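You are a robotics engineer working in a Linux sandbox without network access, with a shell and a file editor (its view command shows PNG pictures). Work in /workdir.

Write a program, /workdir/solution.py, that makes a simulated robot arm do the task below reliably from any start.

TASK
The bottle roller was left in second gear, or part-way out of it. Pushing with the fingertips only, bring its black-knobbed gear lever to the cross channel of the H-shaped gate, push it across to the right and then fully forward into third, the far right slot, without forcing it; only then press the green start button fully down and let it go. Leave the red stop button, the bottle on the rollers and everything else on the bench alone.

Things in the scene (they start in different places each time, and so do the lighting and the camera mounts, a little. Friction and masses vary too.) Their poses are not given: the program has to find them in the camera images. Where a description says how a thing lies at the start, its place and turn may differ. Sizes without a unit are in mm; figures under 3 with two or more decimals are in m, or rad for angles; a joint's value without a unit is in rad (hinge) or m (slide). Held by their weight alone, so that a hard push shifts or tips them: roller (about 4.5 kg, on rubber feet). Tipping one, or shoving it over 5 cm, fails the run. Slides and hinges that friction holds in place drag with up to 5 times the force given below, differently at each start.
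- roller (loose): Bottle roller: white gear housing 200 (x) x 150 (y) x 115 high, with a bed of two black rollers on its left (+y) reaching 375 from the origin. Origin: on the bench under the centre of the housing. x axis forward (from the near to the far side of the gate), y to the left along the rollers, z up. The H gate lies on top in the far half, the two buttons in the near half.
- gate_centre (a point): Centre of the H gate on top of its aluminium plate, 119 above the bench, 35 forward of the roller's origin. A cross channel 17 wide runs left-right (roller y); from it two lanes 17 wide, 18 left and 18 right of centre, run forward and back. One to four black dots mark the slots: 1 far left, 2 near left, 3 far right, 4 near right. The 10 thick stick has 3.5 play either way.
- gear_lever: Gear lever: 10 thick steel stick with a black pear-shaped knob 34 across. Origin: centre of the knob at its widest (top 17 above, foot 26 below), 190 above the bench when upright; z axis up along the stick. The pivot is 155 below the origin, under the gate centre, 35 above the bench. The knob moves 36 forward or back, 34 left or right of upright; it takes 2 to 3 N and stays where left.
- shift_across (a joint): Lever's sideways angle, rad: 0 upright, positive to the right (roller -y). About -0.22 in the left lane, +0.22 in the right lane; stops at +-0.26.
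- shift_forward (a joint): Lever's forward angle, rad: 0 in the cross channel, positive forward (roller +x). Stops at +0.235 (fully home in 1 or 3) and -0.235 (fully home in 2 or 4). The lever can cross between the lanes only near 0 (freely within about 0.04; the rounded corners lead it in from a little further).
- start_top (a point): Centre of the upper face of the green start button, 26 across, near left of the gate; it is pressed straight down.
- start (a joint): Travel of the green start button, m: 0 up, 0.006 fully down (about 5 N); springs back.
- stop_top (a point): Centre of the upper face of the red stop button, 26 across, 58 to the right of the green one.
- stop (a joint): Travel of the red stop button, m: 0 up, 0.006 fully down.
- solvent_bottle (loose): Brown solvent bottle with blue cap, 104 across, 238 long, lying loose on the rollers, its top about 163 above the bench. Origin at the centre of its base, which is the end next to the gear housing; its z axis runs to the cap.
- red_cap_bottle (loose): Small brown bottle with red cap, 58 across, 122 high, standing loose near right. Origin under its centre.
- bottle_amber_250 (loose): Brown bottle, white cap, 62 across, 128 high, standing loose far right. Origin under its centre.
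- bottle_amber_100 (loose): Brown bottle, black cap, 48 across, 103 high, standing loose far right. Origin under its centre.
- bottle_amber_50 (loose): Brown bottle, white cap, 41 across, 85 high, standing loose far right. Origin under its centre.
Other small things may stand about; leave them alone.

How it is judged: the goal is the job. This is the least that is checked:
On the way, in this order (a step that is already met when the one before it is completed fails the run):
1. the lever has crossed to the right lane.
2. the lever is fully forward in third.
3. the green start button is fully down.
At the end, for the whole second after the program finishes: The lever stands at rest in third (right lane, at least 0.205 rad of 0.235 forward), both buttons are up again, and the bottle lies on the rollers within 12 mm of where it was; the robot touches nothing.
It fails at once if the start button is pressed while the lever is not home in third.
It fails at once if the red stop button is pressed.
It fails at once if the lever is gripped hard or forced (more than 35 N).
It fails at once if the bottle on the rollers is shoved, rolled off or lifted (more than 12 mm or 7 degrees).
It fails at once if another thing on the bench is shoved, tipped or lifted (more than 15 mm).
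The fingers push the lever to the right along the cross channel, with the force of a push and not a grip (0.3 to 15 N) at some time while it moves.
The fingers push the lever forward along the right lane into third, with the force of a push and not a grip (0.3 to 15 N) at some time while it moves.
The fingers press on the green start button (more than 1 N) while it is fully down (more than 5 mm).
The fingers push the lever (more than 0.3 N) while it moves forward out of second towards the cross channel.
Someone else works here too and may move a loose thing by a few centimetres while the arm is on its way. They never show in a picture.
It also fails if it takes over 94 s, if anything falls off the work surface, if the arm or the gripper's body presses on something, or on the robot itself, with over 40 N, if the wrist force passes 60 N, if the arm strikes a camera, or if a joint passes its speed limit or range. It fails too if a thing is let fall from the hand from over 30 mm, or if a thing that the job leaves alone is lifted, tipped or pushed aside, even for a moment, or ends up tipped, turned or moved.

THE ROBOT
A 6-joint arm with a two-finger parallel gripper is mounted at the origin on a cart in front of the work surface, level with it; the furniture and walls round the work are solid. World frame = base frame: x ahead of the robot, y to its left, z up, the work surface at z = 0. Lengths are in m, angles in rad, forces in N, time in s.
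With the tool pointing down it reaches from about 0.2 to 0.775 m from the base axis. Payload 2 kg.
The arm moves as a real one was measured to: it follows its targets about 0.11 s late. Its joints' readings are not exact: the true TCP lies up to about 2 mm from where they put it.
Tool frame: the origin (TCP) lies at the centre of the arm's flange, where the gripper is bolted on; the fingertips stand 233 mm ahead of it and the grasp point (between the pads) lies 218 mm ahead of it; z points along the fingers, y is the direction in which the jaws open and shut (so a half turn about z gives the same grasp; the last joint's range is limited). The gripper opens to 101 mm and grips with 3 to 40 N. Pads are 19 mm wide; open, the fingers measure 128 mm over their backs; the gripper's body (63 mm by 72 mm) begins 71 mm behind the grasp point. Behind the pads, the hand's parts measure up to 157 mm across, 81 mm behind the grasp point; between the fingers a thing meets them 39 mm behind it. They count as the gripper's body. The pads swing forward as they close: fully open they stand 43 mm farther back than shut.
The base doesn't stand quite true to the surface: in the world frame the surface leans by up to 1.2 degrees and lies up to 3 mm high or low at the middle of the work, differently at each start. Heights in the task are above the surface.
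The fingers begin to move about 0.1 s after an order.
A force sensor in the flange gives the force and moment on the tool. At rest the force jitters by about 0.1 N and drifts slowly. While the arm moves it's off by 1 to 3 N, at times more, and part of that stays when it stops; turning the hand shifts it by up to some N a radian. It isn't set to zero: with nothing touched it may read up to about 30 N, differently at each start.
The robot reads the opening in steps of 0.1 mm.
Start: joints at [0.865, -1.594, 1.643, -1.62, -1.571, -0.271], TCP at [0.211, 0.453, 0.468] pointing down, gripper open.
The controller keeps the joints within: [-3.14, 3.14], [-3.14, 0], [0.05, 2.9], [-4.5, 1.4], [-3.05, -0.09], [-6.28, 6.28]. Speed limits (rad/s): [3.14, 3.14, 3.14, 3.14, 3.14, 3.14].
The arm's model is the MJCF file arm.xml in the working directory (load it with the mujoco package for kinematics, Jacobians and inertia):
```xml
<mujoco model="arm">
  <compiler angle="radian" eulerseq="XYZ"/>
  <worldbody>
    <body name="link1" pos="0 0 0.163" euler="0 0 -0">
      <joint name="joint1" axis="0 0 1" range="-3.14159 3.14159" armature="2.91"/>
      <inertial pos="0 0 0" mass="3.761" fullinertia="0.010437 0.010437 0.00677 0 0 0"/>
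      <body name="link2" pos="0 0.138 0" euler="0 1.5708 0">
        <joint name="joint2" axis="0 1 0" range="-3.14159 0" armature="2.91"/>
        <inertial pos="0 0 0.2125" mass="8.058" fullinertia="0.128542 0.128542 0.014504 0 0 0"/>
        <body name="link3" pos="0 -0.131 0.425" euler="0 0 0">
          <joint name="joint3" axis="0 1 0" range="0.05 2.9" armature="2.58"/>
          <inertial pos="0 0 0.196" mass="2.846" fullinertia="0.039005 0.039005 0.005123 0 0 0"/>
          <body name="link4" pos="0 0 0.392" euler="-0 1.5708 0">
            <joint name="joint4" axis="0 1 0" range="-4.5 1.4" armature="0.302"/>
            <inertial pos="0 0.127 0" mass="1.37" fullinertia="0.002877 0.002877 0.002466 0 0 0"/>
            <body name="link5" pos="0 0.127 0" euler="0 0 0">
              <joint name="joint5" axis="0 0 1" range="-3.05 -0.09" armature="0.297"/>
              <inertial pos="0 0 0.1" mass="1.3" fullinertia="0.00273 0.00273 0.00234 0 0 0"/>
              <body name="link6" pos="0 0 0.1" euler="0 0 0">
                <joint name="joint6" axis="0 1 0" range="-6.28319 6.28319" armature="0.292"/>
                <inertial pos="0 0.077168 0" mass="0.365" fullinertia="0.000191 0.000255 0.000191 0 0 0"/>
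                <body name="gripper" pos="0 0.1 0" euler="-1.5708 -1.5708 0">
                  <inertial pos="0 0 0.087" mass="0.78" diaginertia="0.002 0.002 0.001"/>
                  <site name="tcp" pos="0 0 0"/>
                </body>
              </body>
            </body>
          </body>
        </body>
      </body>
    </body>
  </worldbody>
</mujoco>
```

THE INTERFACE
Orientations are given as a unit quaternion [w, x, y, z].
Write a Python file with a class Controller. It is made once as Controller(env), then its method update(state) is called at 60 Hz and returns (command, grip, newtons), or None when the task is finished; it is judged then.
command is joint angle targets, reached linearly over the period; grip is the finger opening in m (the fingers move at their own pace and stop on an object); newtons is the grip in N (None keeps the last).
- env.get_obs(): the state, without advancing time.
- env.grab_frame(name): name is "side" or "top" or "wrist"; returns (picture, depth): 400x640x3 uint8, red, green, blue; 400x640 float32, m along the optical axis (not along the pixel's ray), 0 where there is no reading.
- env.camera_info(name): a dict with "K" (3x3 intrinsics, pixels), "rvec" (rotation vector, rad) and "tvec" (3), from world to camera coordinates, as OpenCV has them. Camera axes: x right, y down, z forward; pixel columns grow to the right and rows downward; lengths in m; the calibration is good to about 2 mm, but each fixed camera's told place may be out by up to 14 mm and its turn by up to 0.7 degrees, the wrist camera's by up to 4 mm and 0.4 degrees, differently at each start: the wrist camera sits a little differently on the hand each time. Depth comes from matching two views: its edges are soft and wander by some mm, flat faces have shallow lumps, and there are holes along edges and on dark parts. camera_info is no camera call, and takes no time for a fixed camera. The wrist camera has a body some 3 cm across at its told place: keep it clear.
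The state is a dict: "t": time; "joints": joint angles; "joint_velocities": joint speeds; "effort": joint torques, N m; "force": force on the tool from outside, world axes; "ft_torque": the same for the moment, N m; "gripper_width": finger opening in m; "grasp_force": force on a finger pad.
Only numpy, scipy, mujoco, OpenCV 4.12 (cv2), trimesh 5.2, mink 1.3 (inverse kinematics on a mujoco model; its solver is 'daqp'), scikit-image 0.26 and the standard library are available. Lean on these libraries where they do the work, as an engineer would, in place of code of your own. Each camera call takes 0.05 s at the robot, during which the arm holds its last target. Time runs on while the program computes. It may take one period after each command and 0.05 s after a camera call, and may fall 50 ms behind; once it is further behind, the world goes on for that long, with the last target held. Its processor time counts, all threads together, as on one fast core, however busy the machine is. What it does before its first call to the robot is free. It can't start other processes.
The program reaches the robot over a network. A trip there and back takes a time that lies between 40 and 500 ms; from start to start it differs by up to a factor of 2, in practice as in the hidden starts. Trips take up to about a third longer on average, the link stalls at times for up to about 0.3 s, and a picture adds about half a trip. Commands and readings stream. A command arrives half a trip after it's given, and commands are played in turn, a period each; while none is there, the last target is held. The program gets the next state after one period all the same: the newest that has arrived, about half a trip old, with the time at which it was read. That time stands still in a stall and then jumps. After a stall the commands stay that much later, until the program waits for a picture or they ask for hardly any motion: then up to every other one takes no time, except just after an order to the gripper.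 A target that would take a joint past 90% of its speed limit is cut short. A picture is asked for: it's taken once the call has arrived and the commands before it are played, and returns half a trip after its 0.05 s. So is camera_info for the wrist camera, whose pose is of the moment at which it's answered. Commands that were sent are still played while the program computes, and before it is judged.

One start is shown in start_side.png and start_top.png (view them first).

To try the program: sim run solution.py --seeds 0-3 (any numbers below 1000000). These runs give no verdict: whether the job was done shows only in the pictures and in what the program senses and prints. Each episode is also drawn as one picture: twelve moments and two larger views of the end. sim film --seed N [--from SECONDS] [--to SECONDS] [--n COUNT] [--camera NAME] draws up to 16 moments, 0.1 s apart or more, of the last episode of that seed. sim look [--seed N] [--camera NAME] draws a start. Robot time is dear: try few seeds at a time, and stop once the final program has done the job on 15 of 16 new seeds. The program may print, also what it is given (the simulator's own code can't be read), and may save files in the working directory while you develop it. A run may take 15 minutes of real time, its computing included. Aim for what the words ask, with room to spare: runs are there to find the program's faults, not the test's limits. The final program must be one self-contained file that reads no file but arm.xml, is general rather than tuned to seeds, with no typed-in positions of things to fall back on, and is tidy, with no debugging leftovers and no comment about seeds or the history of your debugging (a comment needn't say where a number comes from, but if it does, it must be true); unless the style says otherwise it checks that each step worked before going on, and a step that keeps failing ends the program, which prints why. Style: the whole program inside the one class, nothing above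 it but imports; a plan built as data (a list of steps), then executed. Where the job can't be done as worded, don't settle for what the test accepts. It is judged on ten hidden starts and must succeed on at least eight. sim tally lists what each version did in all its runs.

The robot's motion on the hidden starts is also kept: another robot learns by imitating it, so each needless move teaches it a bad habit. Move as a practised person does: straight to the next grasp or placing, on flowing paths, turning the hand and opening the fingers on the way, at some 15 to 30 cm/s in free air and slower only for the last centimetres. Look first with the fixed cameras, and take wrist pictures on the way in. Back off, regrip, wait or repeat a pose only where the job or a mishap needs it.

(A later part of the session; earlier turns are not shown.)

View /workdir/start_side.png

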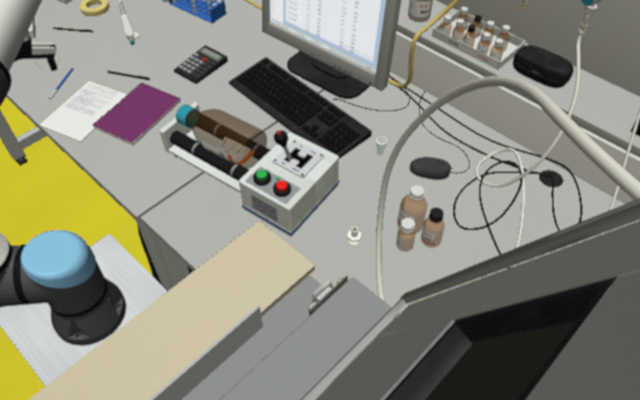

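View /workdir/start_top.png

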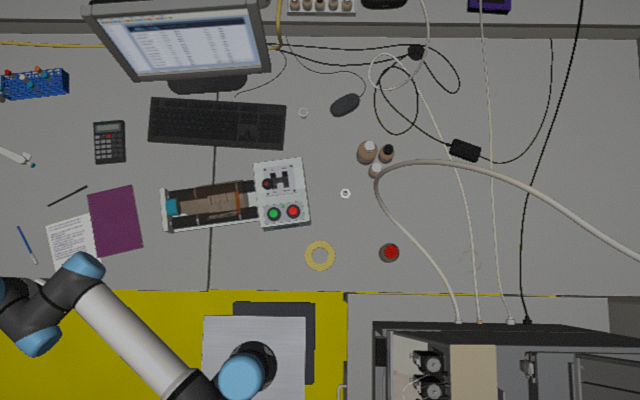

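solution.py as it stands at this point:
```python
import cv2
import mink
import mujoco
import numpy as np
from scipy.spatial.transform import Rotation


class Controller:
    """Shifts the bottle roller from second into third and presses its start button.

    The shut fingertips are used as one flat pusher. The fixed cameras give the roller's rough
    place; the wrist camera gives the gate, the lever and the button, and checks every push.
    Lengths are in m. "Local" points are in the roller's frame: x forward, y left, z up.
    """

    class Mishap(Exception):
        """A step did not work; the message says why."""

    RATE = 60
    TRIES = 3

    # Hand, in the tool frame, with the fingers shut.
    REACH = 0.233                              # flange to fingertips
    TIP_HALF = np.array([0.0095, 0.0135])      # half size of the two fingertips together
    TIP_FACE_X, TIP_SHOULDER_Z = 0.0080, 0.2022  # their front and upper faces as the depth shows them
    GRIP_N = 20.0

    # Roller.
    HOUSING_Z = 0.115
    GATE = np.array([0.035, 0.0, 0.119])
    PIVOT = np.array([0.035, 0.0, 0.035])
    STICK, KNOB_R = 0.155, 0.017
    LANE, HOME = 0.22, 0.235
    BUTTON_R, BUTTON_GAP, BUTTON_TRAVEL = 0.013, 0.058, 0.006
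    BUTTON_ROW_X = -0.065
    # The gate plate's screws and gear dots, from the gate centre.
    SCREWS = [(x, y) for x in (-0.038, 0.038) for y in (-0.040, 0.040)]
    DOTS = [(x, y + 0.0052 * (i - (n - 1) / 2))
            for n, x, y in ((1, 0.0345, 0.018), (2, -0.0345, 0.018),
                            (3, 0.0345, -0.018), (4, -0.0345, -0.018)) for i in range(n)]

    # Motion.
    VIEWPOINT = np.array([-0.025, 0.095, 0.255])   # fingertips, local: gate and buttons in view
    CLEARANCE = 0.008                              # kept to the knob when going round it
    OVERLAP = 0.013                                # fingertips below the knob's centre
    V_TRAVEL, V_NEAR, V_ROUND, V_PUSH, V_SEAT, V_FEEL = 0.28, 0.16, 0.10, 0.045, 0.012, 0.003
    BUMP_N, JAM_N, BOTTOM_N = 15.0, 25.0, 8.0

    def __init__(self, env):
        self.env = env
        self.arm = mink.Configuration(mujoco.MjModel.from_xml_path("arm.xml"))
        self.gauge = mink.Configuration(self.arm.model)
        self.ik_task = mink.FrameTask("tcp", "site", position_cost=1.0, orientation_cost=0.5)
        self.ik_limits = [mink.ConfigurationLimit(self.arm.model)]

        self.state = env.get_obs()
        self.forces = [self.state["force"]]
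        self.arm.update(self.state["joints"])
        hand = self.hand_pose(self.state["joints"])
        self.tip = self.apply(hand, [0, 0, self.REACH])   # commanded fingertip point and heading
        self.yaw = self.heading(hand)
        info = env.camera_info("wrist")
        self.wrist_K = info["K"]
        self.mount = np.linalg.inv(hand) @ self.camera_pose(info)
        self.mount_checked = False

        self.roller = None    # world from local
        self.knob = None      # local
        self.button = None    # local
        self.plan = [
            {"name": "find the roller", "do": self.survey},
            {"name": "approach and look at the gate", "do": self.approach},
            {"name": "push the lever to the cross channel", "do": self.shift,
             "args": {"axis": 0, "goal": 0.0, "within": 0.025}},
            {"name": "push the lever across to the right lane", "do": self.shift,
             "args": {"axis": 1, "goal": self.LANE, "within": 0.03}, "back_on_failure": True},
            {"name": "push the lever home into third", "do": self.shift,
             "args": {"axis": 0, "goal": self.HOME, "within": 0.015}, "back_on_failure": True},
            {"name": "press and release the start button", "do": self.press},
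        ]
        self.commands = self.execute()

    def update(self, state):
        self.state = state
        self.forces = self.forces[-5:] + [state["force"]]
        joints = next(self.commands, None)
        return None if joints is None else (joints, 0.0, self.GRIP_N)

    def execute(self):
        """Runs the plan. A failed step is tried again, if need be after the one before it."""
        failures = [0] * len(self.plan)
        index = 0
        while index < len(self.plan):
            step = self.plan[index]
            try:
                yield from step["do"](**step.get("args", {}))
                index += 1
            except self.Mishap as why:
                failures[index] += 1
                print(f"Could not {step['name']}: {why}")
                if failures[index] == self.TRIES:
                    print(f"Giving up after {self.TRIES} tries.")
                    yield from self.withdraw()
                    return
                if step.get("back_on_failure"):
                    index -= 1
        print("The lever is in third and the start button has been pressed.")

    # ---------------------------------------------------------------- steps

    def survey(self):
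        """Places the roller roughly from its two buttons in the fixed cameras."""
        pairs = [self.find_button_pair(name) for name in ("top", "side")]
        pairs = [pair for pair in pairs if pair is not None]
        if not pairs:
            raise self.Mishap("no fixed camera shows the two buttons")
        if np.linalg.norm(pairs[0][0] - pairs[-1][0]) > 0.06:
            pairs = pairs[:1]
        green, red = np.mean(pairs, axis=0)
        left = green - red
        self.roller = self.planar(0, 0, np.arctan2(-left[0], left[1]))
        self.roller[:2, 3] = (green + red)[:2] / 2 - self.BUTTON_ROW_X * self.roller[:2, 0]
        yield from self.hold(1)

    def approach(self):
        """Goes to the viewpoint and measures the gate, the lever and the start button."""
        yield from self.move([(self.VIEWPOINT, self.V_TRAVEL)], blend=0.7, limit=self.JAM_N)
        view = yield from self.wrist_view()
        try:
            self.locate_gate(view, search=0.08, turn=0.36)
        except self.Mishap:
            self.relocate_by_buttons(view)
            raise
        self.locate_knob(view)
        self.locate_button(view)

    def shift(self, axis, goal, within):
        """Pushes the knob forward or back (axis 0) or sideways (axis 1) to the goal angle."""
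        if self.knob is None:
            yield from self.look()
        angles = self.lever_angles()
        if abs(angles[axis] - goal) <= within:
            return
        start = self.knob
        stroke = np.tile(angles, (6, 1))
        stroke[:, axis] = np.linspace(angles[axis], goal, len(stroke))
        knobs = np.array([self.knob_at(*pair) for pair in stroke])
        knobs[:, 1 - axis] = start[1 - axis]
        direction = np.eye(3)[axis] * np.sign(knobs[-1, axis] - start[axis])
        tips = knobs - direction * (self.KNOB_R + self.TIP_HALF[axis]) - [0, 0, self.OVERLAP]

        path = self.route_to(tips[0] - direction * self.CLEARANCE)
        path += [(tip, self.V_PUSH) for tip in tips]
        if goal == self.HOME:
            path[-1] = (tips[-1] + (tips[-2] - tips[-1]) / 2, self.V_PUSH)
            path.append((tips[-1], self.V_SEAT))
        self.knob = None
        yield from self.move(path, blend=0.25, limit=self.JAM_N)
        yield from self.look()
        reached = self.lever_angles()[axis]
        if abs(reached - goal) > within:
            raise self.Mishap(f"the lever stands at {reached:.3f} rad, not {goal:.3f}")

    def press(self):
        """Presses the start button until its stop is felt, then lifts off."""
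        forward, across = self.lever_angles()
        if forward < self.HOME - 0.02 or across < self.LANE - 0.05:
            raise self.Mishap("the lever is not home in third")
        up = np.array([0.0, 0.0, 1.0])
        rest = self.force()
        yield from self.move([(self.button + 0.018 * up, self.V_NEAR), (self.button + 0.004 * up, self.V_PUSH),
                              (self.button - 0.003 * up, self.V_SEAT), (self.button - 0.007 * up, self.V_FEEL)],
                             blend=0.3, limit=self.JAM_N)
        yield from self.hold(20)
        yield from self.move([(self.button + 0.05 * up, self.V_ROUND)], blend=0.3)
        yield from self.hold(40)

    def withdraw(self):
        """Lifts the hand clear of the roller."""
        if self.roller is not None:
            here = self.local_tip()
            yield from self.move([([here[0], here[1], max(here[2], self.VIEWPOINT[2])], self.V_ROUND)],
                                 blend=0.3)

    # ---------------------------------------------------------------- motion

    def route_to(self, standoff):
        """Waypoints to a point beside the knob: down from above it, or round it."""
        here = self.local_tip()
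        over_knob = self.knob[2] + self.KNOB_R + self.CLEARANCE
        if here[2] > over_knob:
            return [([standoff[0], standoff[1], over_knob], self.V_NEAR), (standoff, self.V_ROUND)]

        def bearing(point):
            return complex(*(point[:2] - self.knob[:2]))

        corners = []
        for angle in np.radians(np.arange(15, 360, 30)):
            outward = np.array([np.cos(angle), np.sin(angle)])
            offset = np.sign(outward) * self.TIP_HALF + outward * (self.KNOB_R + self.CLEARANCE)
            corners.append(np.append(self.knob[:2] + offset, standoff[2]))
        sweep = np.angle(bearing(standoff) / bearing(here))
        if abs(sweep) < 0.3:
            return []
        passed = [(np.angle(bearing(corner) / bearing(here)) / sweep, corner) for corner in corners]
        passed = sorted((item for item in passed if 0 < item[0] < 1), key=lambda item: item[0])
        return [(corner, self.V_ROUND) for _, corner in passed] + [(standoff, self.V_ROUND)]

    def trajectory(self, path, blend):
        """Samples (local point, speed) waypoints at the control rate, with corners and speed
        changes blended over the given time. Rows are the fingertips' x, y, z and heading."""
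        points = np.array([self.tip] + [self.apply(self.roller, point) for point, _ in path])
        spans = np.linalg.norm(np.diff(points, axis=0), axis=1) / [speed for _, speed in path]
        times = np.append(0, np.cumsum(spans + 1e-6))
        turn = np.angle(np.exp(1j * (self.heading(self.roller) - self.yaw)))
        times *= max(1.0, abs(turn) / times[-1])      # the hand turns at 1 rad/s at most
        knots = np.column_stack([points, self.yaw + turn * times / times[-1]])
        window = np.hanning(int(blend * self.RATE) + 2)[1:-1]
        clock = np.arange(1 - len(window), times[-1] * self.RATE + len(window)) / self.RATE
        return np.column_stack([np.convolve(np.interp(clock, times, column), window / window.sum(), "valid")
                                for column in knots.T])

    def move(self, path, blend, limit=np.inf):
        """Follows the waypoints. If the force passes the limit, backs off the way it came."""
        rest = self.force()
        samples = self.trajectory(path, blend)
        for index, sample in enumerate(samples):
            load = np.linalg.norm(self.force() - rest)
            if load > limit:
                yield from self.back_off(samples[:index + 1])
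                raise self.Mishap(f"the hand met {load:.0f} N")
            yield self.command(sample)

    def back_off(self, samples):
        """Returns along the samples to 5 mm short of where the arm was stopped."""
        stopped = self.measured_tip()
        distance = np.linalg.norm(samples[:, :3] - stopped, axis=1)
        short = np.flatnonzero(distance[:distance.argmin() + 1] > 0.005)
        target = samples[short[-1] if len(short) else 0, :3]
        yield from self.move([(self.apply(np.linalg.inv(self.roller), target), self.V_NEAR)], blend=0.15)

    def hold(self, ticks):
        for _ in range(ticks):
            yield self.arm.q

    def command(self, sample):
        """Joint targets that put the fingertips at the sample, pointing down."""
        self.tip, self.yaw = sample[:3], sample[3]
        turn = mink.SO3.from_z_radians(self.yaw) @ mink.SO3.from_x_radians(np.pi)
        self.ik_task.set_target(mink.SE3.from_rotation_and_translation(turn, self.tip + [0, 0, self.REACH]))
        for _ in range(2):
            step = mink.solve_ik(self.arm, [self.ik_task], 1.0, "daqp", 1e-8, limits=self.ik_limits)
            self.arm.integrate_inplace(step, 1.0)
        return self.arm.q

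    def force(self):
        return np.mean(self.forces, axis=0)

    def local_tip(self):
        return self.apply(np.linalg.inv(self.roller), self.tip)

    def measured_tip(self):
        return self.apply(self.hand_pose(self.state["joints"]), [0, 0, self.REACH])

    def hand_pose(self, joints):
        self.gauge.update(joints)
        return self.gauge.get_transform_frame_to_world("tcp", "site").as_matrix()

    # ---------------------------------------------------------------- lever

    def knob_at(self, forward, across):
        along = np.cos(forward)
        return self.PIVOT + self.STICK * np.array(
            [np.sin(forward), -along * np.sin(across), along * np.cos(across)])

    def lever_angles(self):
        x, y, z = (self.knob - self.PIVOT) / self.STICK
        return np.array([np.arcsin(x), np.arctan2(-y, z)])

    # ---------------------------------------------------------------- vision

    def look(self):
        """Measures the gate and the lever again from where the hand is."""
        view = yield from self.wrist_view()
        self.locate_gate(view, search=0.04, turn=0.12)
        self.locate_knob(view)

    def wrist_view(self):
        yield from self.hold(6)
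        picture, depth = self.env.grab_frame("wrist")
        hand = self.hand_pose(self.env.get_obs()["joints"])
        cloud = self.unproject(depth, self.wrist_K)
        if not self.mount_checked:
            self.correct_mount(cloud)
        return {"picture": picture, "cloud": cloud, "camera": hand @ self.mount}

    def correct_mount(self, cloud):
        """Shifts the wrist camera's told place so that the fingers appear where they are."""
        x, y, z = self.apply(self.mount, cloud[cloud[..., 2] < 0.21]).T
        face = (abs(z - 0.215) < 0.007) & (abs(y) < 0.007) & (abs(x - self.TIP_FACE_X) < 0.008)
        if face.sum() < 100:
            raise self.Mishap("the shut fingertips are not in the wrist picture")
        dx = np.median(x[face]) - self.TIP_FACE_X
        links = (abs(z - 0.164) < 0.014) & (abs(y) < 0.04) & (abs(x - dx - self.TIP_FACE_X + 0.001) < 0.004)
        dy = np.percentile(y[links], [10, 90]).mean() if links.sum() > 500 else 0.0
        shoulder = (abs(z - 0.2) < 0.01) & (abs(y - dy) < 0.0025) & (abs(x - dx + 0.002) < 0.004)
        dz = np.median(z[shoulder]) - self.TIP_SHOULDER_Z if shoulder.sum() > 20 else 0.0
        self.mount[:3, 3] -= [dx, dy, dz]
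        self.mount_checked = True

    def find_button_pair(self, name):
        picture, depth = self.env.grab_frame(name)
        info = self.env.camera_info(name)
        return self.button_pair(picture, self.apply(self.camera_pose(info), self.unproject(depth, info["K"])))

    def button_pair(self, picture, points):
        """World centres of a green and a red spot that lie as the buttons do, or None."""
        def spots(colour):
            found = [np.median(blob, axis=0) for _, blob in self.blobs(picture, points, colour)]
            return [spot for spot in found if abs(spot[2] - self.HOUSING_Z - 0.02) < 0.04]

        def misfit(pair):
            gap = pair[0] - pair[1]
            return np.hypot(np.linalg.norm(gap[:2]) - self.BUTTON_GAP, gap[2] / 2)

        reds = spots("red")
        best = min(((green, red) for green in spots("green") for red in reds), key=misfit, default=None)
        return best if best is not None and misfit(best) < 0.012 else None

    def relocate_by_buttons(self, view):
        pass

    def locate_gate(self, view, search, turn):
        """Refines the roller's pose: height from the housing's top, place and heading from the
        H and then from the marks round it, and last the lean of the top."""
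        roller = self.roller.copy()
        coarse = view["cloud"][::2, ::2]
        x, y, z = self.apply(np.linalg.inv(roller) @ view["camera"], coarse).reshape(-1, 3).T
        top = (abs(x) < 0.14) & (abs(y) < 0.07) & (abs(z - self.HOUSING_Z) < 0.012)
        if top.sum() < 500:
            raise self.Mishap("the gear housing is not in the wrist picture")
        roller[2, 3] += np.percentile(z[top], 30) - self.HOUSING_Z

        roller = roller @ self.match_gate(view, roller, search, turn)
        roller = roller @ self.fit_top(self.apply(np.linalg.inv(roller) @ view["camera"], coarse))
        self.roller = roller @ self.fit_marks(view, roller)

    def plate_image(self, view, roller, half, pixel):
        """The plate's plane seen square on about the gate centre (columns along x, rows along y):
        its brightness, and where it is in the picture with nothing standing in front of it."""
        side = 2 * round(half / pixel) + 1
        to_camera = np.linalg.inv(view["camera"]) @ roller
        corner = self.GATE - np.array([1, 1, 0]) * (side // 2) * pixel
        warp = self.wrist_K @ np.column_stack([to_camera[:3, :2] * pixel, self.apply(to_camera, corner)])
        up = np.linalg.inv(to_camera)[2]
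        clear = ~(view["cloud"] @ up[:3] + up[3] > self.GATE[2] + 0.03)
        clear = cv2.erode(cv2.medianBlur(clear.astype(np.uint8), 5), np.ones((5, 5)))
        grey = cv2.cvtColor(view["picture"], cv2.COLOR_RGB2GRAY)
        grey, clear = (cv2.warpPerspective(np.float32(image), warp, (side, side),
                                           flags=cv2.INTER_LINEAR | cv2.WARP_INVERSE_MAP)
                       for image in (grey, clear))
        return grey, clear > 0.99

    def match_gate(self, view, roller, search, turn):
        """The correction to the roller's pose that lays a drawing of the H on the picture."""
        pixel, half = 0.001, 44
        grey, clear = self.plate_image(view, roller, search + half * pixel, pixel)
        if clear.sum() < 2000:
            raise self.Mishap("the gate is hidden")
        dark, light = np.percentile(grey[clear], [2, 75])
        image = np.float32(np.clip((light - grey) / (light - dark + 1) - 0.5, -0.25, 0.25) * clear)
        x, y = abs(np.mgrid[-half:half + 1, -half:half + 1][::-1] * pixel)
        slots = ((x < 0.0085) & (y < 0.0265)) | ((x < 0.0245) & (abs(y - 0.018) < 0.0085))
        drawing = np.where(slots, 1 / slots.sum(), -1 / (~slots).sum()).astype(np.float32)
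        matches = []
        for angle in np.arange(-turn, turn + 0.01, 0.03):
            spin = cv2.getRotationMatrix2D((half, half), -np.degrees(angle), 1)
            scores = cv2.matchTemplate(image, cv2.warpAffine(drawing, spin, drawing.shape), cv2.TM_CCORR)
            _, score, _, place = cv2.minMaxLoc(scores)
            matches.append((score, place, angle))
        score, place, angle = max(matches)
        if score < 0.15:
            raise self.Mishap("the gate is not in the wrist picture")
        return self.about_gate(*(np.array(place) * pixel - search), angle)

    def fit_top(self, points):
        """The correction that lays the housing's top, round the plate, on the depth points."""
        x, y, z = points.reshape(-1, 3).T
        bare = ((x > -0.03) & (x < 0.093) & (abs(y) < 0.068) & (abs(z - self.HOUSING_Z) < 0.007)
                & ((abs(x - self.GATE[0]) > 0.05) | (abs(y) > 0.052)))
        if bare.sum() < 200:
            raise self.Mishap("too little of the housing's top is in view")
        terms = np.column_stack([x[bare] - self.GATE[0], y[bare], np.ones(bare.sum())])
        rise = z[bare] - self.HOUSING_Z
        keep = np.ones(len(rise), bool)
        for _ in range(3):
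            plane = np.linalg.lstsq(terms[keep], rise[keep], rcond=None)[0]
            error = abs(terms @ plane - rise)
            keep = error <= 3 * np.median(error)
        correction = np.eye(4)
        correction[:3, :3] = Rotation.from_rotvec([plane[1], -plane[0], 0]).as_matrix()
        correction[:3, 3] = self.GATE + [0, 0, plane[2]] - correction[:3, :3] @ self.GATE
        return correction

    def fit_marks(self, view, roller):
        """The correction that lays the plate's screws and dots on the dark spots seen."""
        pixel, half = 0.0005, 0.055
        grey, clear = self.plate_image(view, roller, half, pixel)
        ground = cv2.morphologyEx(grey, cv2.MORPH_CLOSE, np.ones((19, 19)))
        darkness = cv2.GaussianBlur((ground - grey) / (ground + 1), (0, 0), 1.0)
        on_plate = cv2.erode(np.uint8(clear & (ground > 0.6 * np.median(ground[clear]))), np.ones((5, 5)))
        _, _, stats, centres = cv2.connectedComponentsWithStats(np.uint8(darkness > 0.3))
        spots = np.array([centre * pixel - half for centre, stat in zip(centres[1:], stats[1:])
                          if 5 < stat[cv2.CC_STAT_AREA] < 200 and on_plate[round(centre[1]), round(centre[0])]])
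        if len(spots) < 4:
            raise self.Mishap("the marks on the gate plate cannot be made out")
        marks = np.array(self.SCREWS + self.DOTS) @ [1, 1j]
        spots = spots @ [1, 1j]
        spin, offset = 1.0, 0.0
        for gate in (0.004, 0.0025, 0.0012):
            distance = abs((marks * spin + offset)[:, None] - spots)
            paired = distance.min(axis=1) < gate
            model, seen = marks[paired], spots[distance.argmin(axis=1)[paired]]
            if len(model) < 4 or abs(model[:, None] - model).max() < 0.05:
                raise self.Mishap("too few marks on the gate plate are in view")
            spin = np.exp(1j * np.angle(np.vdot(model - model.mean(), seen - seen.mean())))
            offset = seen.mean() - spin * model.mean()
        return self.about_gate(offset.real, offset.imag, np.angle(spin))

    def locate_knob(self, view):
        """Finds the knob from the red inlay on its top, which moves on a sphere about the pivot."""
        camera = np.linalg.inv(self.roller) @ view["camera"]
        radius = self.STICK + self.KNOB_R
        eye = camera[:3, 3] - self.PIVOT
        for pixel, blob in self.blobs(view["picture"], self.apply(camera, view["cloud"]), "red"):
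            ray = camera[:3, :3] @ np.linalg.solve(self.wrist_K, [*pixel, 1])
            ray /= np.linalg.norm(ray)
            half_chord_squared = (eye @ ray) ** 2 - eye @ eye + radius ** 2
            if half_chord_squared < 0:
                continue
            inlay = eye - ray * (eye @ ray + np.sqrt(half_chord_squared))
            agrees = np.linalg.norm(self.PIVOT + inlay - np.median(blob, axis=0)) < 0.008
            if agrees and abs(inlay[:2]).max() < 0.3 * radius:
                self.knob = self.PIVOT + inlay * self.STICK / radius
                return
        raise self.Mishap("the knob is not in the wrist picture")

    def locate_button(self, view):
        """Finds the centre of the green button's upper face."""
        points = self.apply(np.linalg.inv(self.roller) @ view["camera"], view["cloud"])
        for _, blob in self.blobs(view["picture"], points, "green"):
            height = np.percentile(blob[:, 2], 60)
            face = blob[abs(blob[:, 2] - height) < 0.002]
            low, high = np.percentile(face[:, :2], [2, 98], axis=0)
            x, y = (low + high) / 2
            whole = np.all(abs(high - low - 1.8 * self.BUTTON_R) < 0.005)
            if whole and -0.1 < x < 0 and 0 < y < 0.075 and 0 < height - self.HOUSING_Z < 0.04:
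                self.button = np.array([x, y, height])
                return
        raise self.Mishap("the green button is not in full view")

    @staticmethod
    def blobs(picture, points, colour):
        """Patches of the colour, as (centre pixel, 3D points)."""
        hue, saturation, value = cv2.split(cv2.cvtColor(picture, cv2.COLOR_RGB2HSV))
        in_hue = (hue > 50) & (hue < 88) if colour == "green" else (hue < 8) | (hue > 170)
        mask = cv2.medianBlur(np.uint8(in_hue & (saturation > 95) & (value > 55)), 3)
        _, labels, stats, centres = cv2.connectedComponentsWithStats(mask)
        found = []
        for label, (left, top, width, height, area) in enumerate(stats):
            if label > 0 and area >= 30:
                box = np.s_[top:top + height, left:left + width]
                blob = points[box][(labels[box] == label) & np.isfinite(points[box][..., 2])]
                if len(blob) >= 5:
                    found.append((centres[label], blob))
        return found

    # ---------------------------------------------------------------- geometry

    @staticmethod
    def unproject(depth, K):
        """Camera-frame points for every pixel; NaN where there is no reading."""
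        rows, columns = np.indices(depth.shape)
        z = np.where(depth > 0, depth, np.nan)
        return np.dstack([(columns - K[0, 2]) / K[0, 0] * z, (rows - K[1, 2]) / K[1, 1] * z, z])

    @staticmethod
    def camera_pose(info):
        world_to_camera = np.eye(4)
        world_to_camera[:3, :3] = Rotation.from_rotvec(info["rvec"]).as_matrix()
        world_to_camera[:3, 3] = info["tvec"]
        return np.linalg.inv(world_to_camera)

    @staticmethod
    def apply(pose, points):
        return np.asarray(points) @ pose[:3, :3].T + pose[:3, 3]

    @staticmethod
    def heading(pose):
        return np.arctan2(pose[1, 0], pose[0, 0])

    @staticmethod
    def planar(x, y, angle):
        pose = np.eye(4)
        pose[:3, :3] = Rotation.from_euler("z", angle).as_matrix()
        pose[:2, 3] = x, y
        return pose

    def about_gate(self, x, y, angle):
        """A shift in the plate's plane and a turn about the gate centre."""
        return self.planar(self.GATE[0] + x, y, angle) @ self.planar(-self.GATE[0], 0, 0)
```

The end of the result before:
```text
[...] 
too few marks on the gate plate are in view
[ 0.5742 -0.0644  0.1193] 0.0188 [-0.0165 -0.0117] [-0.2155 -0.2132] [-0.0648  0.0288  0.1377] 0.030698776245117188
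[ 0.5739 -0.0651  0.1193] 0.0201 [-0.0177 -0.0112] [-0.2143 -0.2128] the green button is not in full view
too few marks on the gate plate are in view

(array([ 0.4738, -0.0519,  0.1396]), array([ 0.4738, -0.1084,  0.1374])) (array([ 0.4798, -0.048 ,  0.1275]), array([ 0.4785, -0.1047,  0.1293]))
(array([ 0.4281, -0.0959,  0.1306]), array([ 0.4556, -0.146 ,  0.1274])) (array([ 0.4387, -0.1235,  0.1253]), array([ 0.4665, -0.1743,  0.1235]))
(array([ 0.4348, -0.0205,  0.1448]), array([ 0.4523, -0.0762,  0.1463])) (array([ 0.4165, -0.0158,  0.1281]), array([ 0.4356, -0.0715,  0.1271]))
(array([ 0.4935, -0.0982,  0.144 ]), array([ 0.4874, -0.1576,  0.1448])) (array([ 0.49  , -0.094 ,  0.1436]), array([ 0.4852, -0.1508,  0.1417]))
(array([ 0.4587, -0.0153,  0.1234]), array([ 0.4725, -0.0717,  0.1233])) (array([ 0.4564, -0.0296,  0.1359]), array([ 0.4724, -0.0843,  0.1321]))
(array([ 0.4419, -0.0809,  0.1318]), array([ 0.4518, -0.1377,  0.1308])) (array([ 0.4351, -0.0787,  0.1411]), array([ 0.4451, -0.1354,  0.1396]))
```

```bash
cd /workdir; python - <<'E'
s=open('solution.py').read()
s=s.replace('''        try:
            self.locate_gate(view, search=0.08, turn=0.36)
        except self.Mishap:
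            self.relocate_by_buttons(view)
            raise
''','''        self.locate_gate(view, search=0.08, turn=0.36)
''').replace('''    def relocate_by_buttons(self, view):
        pass

''','').replace('''        roller = roller @ self.match_gate(view, roller, search, turn)
        roller = roller @ self.fit_top(self.apply(np.linalg.inv(roller) @ view["camera"], coarse))
        self.roller = roller @ self.fit_marks(view, roller)
''','''        self.roller = roller @ self.match_gate(view, roller, search, turn)
        self.roller = self.roller @ self.fit_top(self.apply(np.linalg.inv(self.roller) @ view["camera"], coarse))
        self.roller = self.roller @ self.fit_marks(view, self.roller)
''').replace('''        if self.knob is None:
            yield from self.look()
''','''        if self.knob is None:
            yield from self.withdraw()
            yield from self.approach()
''')
open('solution.py','w').write(s)
E
cat > mkdev.sh <<'E'
sed 's/^class Controller:/class Base:/' solution.py > dev.py
cat >> dev.py <<'F'

import pickle, os
class Controller(Base):
    def __init__(s, env):
        s.log=[]; s.views=[]; super().__init__(env)
    def update(s, st):
        r=super().update(st)
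        s.log.append(dict(st, cmd=s.tip.copy(), meas=s.measured_tip()))
        if r is None:
            pickle.dump(dict(log=s.log,views=s.views,roller=s.roller,button=s.button,mount=s.mount,K=s.wrist_K),open('data/r%d.pkl'%os.getpid(),'wb')); print('pid',os.getpid())
        return r
    def wrist_view(s):
        v=yield from super().wrist_view()
        s.views.append(dict(picture=v['picture'],cloud=np.float32(v['cloud']),camera=v['camera'],prior=s.roller.copy()))
        return v
    def locate_knob(s,v):
        g0=s.apply(s.views[-1]['prior'],s.GATE); g=s.apply(s.roller,s.GATE)
        super().locate_knob(v)
        print('t %.1f gate moved'%s.env.get_obs()['t'],np.round((g-g0)*1e3,1),'yaw %.3f'%s.heading(s.roller),'angles',np.round(s.lever_angles(),3),'knob-tip',np.round((s.knob-s.local_tip())*1e3,1))
F
E
sh mkdev.sh; sim run dev.py --seeds 0-3
```

```text
seed 0: ran (16.6 s)
  peaks (forces smoothed over 0.04 s; joint_speed as a share of its limit): {'wrist_N': 13.11, 'joint_speed': 0.22}
  printed:
    t 3.8 gate moved [1.  2.7 4.6] yaw 0.349 angles [-0.157 -0.219] knob-tip [ 34.9 -63.4 -64.4]
    t 6.1 gate moved [-0.7 -1.3  0.5] yaw 0.349 angles [-0.023 -0.22 ] knob-tip [21.8 -0.5 13.5]
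    t 9.2 gate moved [-0.9 -1.2  0.3] yaw 0.349 angles [-0.02   0.204] knob-tip [ -0.7 -28.9  13.8]
    t 11.9 gate moved [-0.4 -0.1  0.4] yaw 0.349 angles [0.208 0.203] knob-tip [22.   1.  14.3]
    Could not push the lever home into third: the lever stands at 0.208 rad, not 0.235
    t 12.9 gate moved [-0.  0.  0.] yaw 0.349 angles [0.208 0.202] knob-tip [22.5  0.1 13.9]
    Could not push the lever home into third: the lever stands at 0.208 rad, not 0.235
    t 13.9 gate moved [-0.  0. -0.] yaw 0.349 angles [0.209 0.203] knob-tip [22.5 -0.1 13.8]
    Could not push the lever home into third: the lever stands at 0.209 rad, not 0.235
    Giving up after 3 tries.
    pid 1241
seed 1: ran (11.26 s)
  peaks (forces smoothed over 0.04 s; joint_speed as a share of its limit): {'wrist_N': 12.56, 'joint_speed': 0.24}
  printed:
    t 4.1 gate moved [ 4.5 -1.6 -0.7] yaw 0.526 angles [-0.191 -0.219] knob-tip [ 33.5 -68.4 -70.1]
    t 6.5 gate moved [-0.7 -1.1  0.4] yaw 0.526 angles [-0.032 -0.22 ] knob-tip [20.4  0.1 13.3]
    Could not push the lever to the cross channel: the lever stands at -0.032 rad, not 0.000
    t 7.5 gate moved [-0.2 -0.1  0.1] yaw 0.525 angles [-0.03  -0.219] knob-tip [21.6 -0.  13. ]
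    Could not push the lever to the cross channel: the lever stands at -0.030 rad, not 0.000
    t 8.6 gate moved [-0.  0. -0.] yaw 0.526 angles [-0.031 -0.22 ] knob-tip [21.8  0.  12.9]
    Could not push the lever to the cross channel: the lever stands at -0.031 rad, not 0.000
    Giving up after 3 tries.
    pid 1243
seed 2: ran (11.52 s)
  peaks (forces smoothed over 0.04 s; joint_speed as a share of its limit): {'wrist_N': 15.26, 'joint_speed': 0.21}
  printed:
    t 4.2 gate moved [-8.6 -6.4  1.1] yaw -0.076 angles [-0.227 -0.228] knob-tip [ 16.1 -70.1 -70.5]
    t 6.8 gate moved [-1.  -0.  -0.2] yaw -0.075 angles [-0.03  -0.228] knob-tip [20.8  0.8 12.8]
    Could not push the lever to the cross channel: the lever stands at -0.030 rad, not 0.000
    t 7.8 gate moved [-0.1  0.1  0.1] yaw -0.075 angles [-0.029 -0.228] knob-tip [21.9  0.1 12.9]
    Could not push the lever to the cross channel: the lever stands at -0.029 rad, not 0.000
    t 8.8 gate moved [-0.  0.  0.] yaw -0.075 angles [-0.029 -0.228] knob-tip [22. -0. 13.]
    Could not push the lever to the cross channel: the lever stands at -0.029 rad, not 0.000
    Giving up after 3 tries.
    pid 1246
seed 3: ran (10.47 s)
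  peaks (forces smoothed over 0.04 s; joint_speed as a share of its limit): {'wrist_N': 13.36, 'joint_speed': 0.21}
  printed:
    t 3.7 gate moved [-1.2 13.2  0.3] yaw 0.018 angles [-0.216 -0.213] knob-tip [ 22.2 -52.2 -71.8]
    t 6.1 gate moved [-0.5 -0.9  0.2] yaw 0.019 angles [-0.032 -0.213] knob-tip [21.  -0.1 13.1]
    Could not push the lever to the cross channel: the lever stands at -0.032 rad, not 0.000
    t 7.0 gate moved [-0.2 -0.  -0. ] yaw 0.019 angles [-0.031 -0.213] knob-tip [21.6 -0.  12.9]
    Could not push the lever to the cross channel: the lever stands at -0.031 rad, not 0.000
    t 7.9 gate moved [0.1 0.  0.1] yaw 0.019 angles [-0.031 -0.213] knob-tip [21.8  0.  13. ]
    Could not push the lever to the cross channel: the lever stands at -0.031 rad, not 0.000
    Giving up after 3 tries.
    pid 1244
seed 0 drawn, picture: /workdir/pics/film_14_0.png
seed 1 drawn, picture: /workdir/pics/film_14_1.png
seed 2 drawn, picture: /workdir/pics/film_14_2.png
seed 3 drawn, picture: /workdir/pics/film_14_3.png
4 run
```

```bash
cd /workdir; python -c "import matplotlib" ; cat > pl.py <<'E'
import pickle,sys,numpy as np,cv2
def plot(series,t,W=1500,H=260,name=''):
    o=np.full((H,W,3),255,np.uint8);S=np.array(series);lo,hi=S.min(),S.max()+1e-9
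    for k in range(int(t[0]),int(t[-1])+1):
        x=int((k-t[0])/(t[-1]-t[0])*W);o[:,max(0,min(x,W-1))]=220;cv2.putText(o,str(k),(x,H-3),0,.4,(0,0,0))
    for v in np.linspace(lo,hi,6):
        y=int(H-15-(v-lo)/(hi-lo)*(H-30));o[y]=220;cv2.putText(o,'%.1f'%v,(0,y),0,.4,(0,0,0))
    for s,c in zip(S,[(0,0,255),(0,160,0),(255,0,0),(0,0,0)]):
        cv2.polylines(o,[np.int32(np.c_[(t-t[0])/(t[-1]-t[0])*W,H-15-(s-lo)/(hi-lo)*(H-30)])],False,c)
    cv2.putText(o,name,(60,15),0,.5,(0,0,0));return o
def load(p):
    d=pickle.load(open('data/r%s.pkl'%p,'rb'));L=d['log'];R=d['roller'][:3,:3];o=d['roller'][:3,3]
    t=np.array([l['t'] for l in L]);F=np.array([l['force'] for l in L]);F=(F-F[0])@R
    return d,t,F,(np.array([l['meas'] for l in L])-o)@R*1e3,(np.array([l['cmd'] for l in L])-o)@R*1e3
if __name__=='__main__':
  im=[]
  for p in sys.argv[1:]:
    d,t,F,M,C=load(p);print(max(l['gripper_width'] for l in d['log'][250:]),max(l['grasp_force'] for l in d['log'][250:]))
    v=np.linalg.norm([l['joint_velocities'] for l in d['log']],axis=1)
    im+=[plot(F.T,t,name='F '+p),plot(np.clip(M-[0,0,150],-80,110).T,t,name='pos')]
  cv2.imwrite('a.png',np.vstack(im))
E
python pl.py 1241 1246; python - <<'E'
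from pl import *
d,t,F,M,C=load(1241)
for i in range(len(t)-1):
    if t[i+1]-t[i]>.15: print(t[i],t[i+1],np.round(M[i+1]-C[i],2),np.round(F[i+1],1))
cv2.imwrite('b.png',np.vstack([np.hstack([v['picture'][:,:,::-1] for v in d['views'][i:i+2]]) for i in (0,2)]))
E
```

View /workdir/a.png

View /workdir/b.png

```text
0.000129 4.7140420138748595
0.000129 5.169426988623743
0.125 0.9333 [0.01 0.   0.  ] [-0.1  0.3 -0.4]
3.4083 3.8 [ 0.   -0.01  0.  ] [ 3.2 -3.9 -0.5]
5.7167 6.1333 [-0.31 -0.23  0.21] [-2.3 -4.6  4.9]
8.8167 9.2333 [0.19 0.6  0.29] [2.2 1.9 5.6]
11.5333 11.9417 [-0.27 -0.11  0.21] [-0.9 -3.5  4.1]
12.525 12.9417 [-0.26 -0.19  0.08] [ 0.3 -5.   1.9]
13.5 13.9167 [-0.24 -0.11  0.08] [-0.1 -4.4  2.1]
Traceback (most recent call last):
  File "<string>", line 1, in <module>
    import matplotlib
ModuleNotFoundError: No module named 'matplotlib'
```

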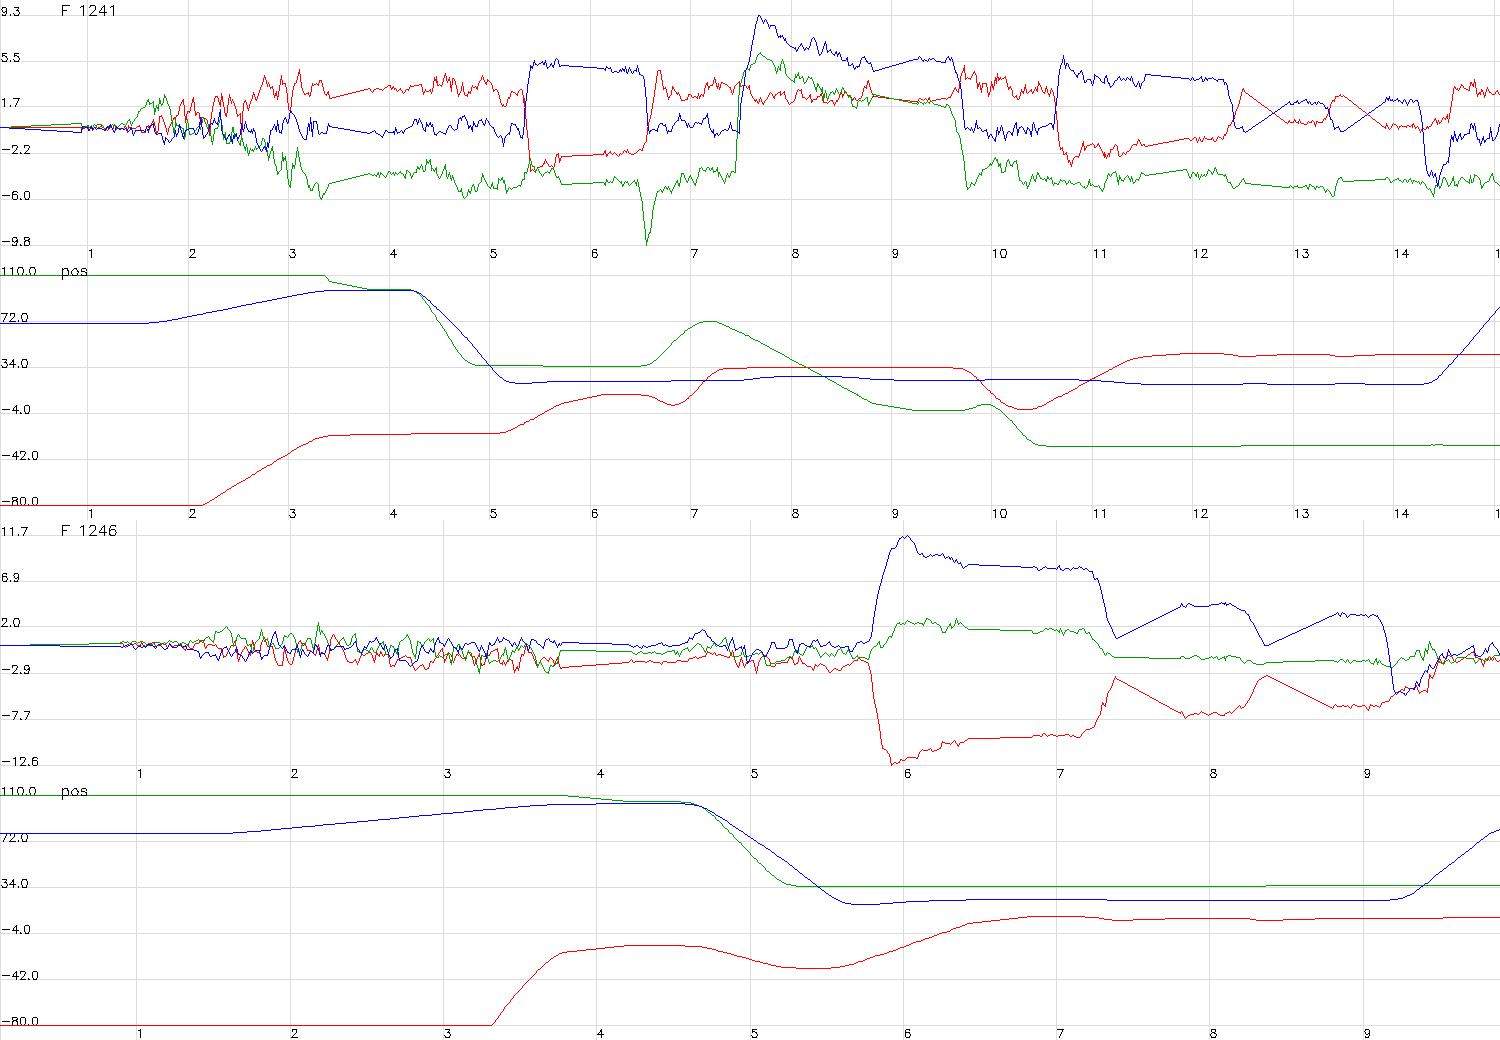

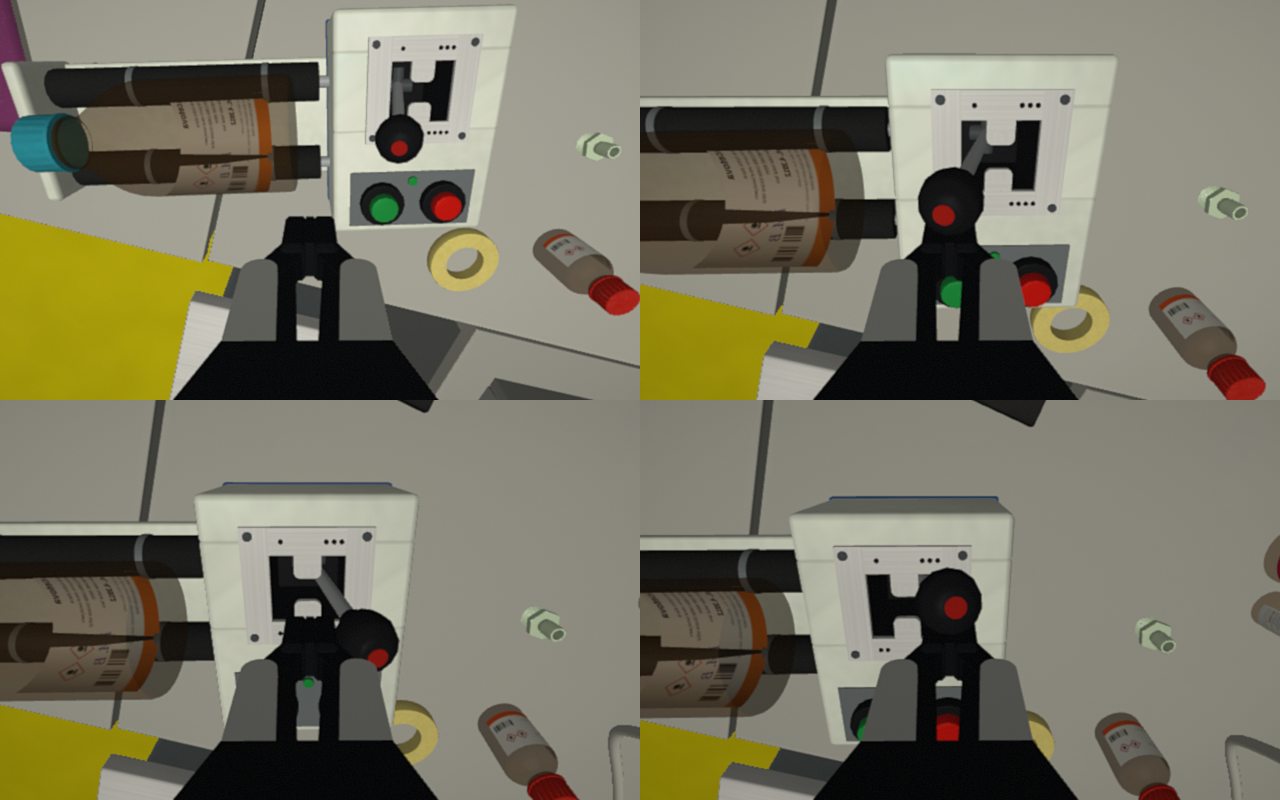

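```bash
cd /workdir; python - <<'E'
s=open('solution.py').read()
a=s.index('        start = self.knob\n');b=s.index('        reached = self.lever')
s=s[:a]+'''        stroke = np.tile(angles, (7, 1))
        stroke[:, axis] = np.linspace(angles[axis], goal, len(stroke))
        knobs = np.array([self.knob_at(*pair) for pair in stroke])
        knobs[:, 1 - axis] = self.knob[1 - axis]
        direction = np.eye(3)[axis] * np.sign(knobs[-1, axis] - self.knob[axis])
        tips = knobs - direction * self.contact[axis]
        # The pushed side of the knob rises as the lever turns; rising with it avoids rubbing.
        roll = self.KNOB_R * abs(goal - angles[axis])
        tips[:, 2] += np.linspace(-roll / 2, roll / 2, len(tips)) - self.OVERLAP

        standoff = tips[0] - direction * (self.CLEARANCE + self.KNOB_R + self.TIP_HALF[axis] - self.contact[axis])
        path = self.route_to(standoff) + [(tip, self.V_PUSH) for tip in tips]
        if goal == self.HOME:
            path.insert(-1, ((tips[-2] + tips[-1]) / 2, self.V_PUSH))
            path[-1] = (tips[-1], self.V_SEAT)
        self.knob = None
        yield from self.move(path, blend=0.25, limit=self.JAM_N)
        pushed_to = self.tip
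        if axis == 1:
            # Beside the knob the hand hides it, so start on the way round before looking.
            released = tips[-1] - direction * self.CLEARANCE
            yield from self.move([(released, self.V_ROUND), (released - [0.014, 0, 0], self.V_ROUND)], blend=0.25)
        yield from self.look()
        gap = (self.knob - self.apply(np.linalg.inv(self.roller), pushed_to)) @ direction
        self.contact[axis] = np.clip(gap, self.CONTACT[axis] - 0.003, self.CONTACT[axis] + 0.003)
'''+s[b:]
s=s.replace('''    GRIP_N = 20.0
''','''    CONTACT = (0.0215, 0.0285)                 # tool axis to knob centre in a push along x, y
    GRIP_N = 20.0
''').replace('''        self.mount_checked = False
''','''        self.mount_checked = False
        self.contact = list(self.CONTACT)                 # measured anew after each push
''').replace('OVERLAP = 0.013','OVERLAP = 0.014')
open('solution.py','w').write(s)
E
sh mkdev.sh; sim run dev.py --seeds 1-2 | tee out.txt; python pl.py $(grep -oP 'pid \K\d+' out.txt)
```

View /workdir/a.png

```text
seed 1: ran (19.7 s)
  peaks (forces smoothed over 0.04 s; joint_speed as a share of its limit): {'wrist_N': 12.86, 'joint_speed': 0.24}
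  printed:
    t 4.1 gate moved [ 4.5 -1.6 -0.7] yaw 0.526 angles [-0.191 -0.219] knob-tip [ 33.5 -68.4 -70.1]
    t 6.7 gate moved [-0.6 -1.3  0.5] yaw 0.526 angles [ 0.   -0.22] knob-tip [20.4 -0.1 12.9]
    t 10.3 gate moved [-1.4 -0.8  0. ] yaw 0.526 angles [0.002 0.22 ] knob-tip [ 12.6 -36.5  10.2]
    t 12.9 gate moved [ 0.1 -0.5  0.4] yaw 0.527 angles [0.235 0.22 ] knob-tip [20.2  0.6 12.4]
    The lever is in third and the start button has been pressed.
    pid 1359
seed 2: ran (20.01 s)
  peaks (forces smoothed over 0.04 s; joint_speed as a share of its limit): {'wrist_N': 15.57, 'joint_speed': 0.21}
  printed:
    t 4.2 gate moved [-8.6 -6.4  1.1] yaw -0.076 angles [-0.227 -0.228] knob-tip [ 16.1 -70.1 -70.5]
    t 7.0 gate moved [-1.  -0.1 -0. ] yaw -0.075 angles [ 0.    -0.228] knob-tip [20.6  0.6 12.1]
    t 10.6 gate moved [-1.9  0.2 -0.1] yaw -0.075 angles [0.002 0.221] knob-tip [ 12.3 -36.6  10. ]
    t 13.2 gate moved [ 0.6 -0.4  0.1] yaw -0.075 angles [0.233 0.221] knob-tip [20.8  0.5 12.2]
    The lever is in third and the start button has been pressed.
    pid 1360
seed 1 drawn, picture: /workdir/pics/film_16_1.png
seed 2 drawn, picture: /workdir/pics/film_16_2.png
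2 run
0.000129 4.660049521597952
-0.0 7.134143201401457
```

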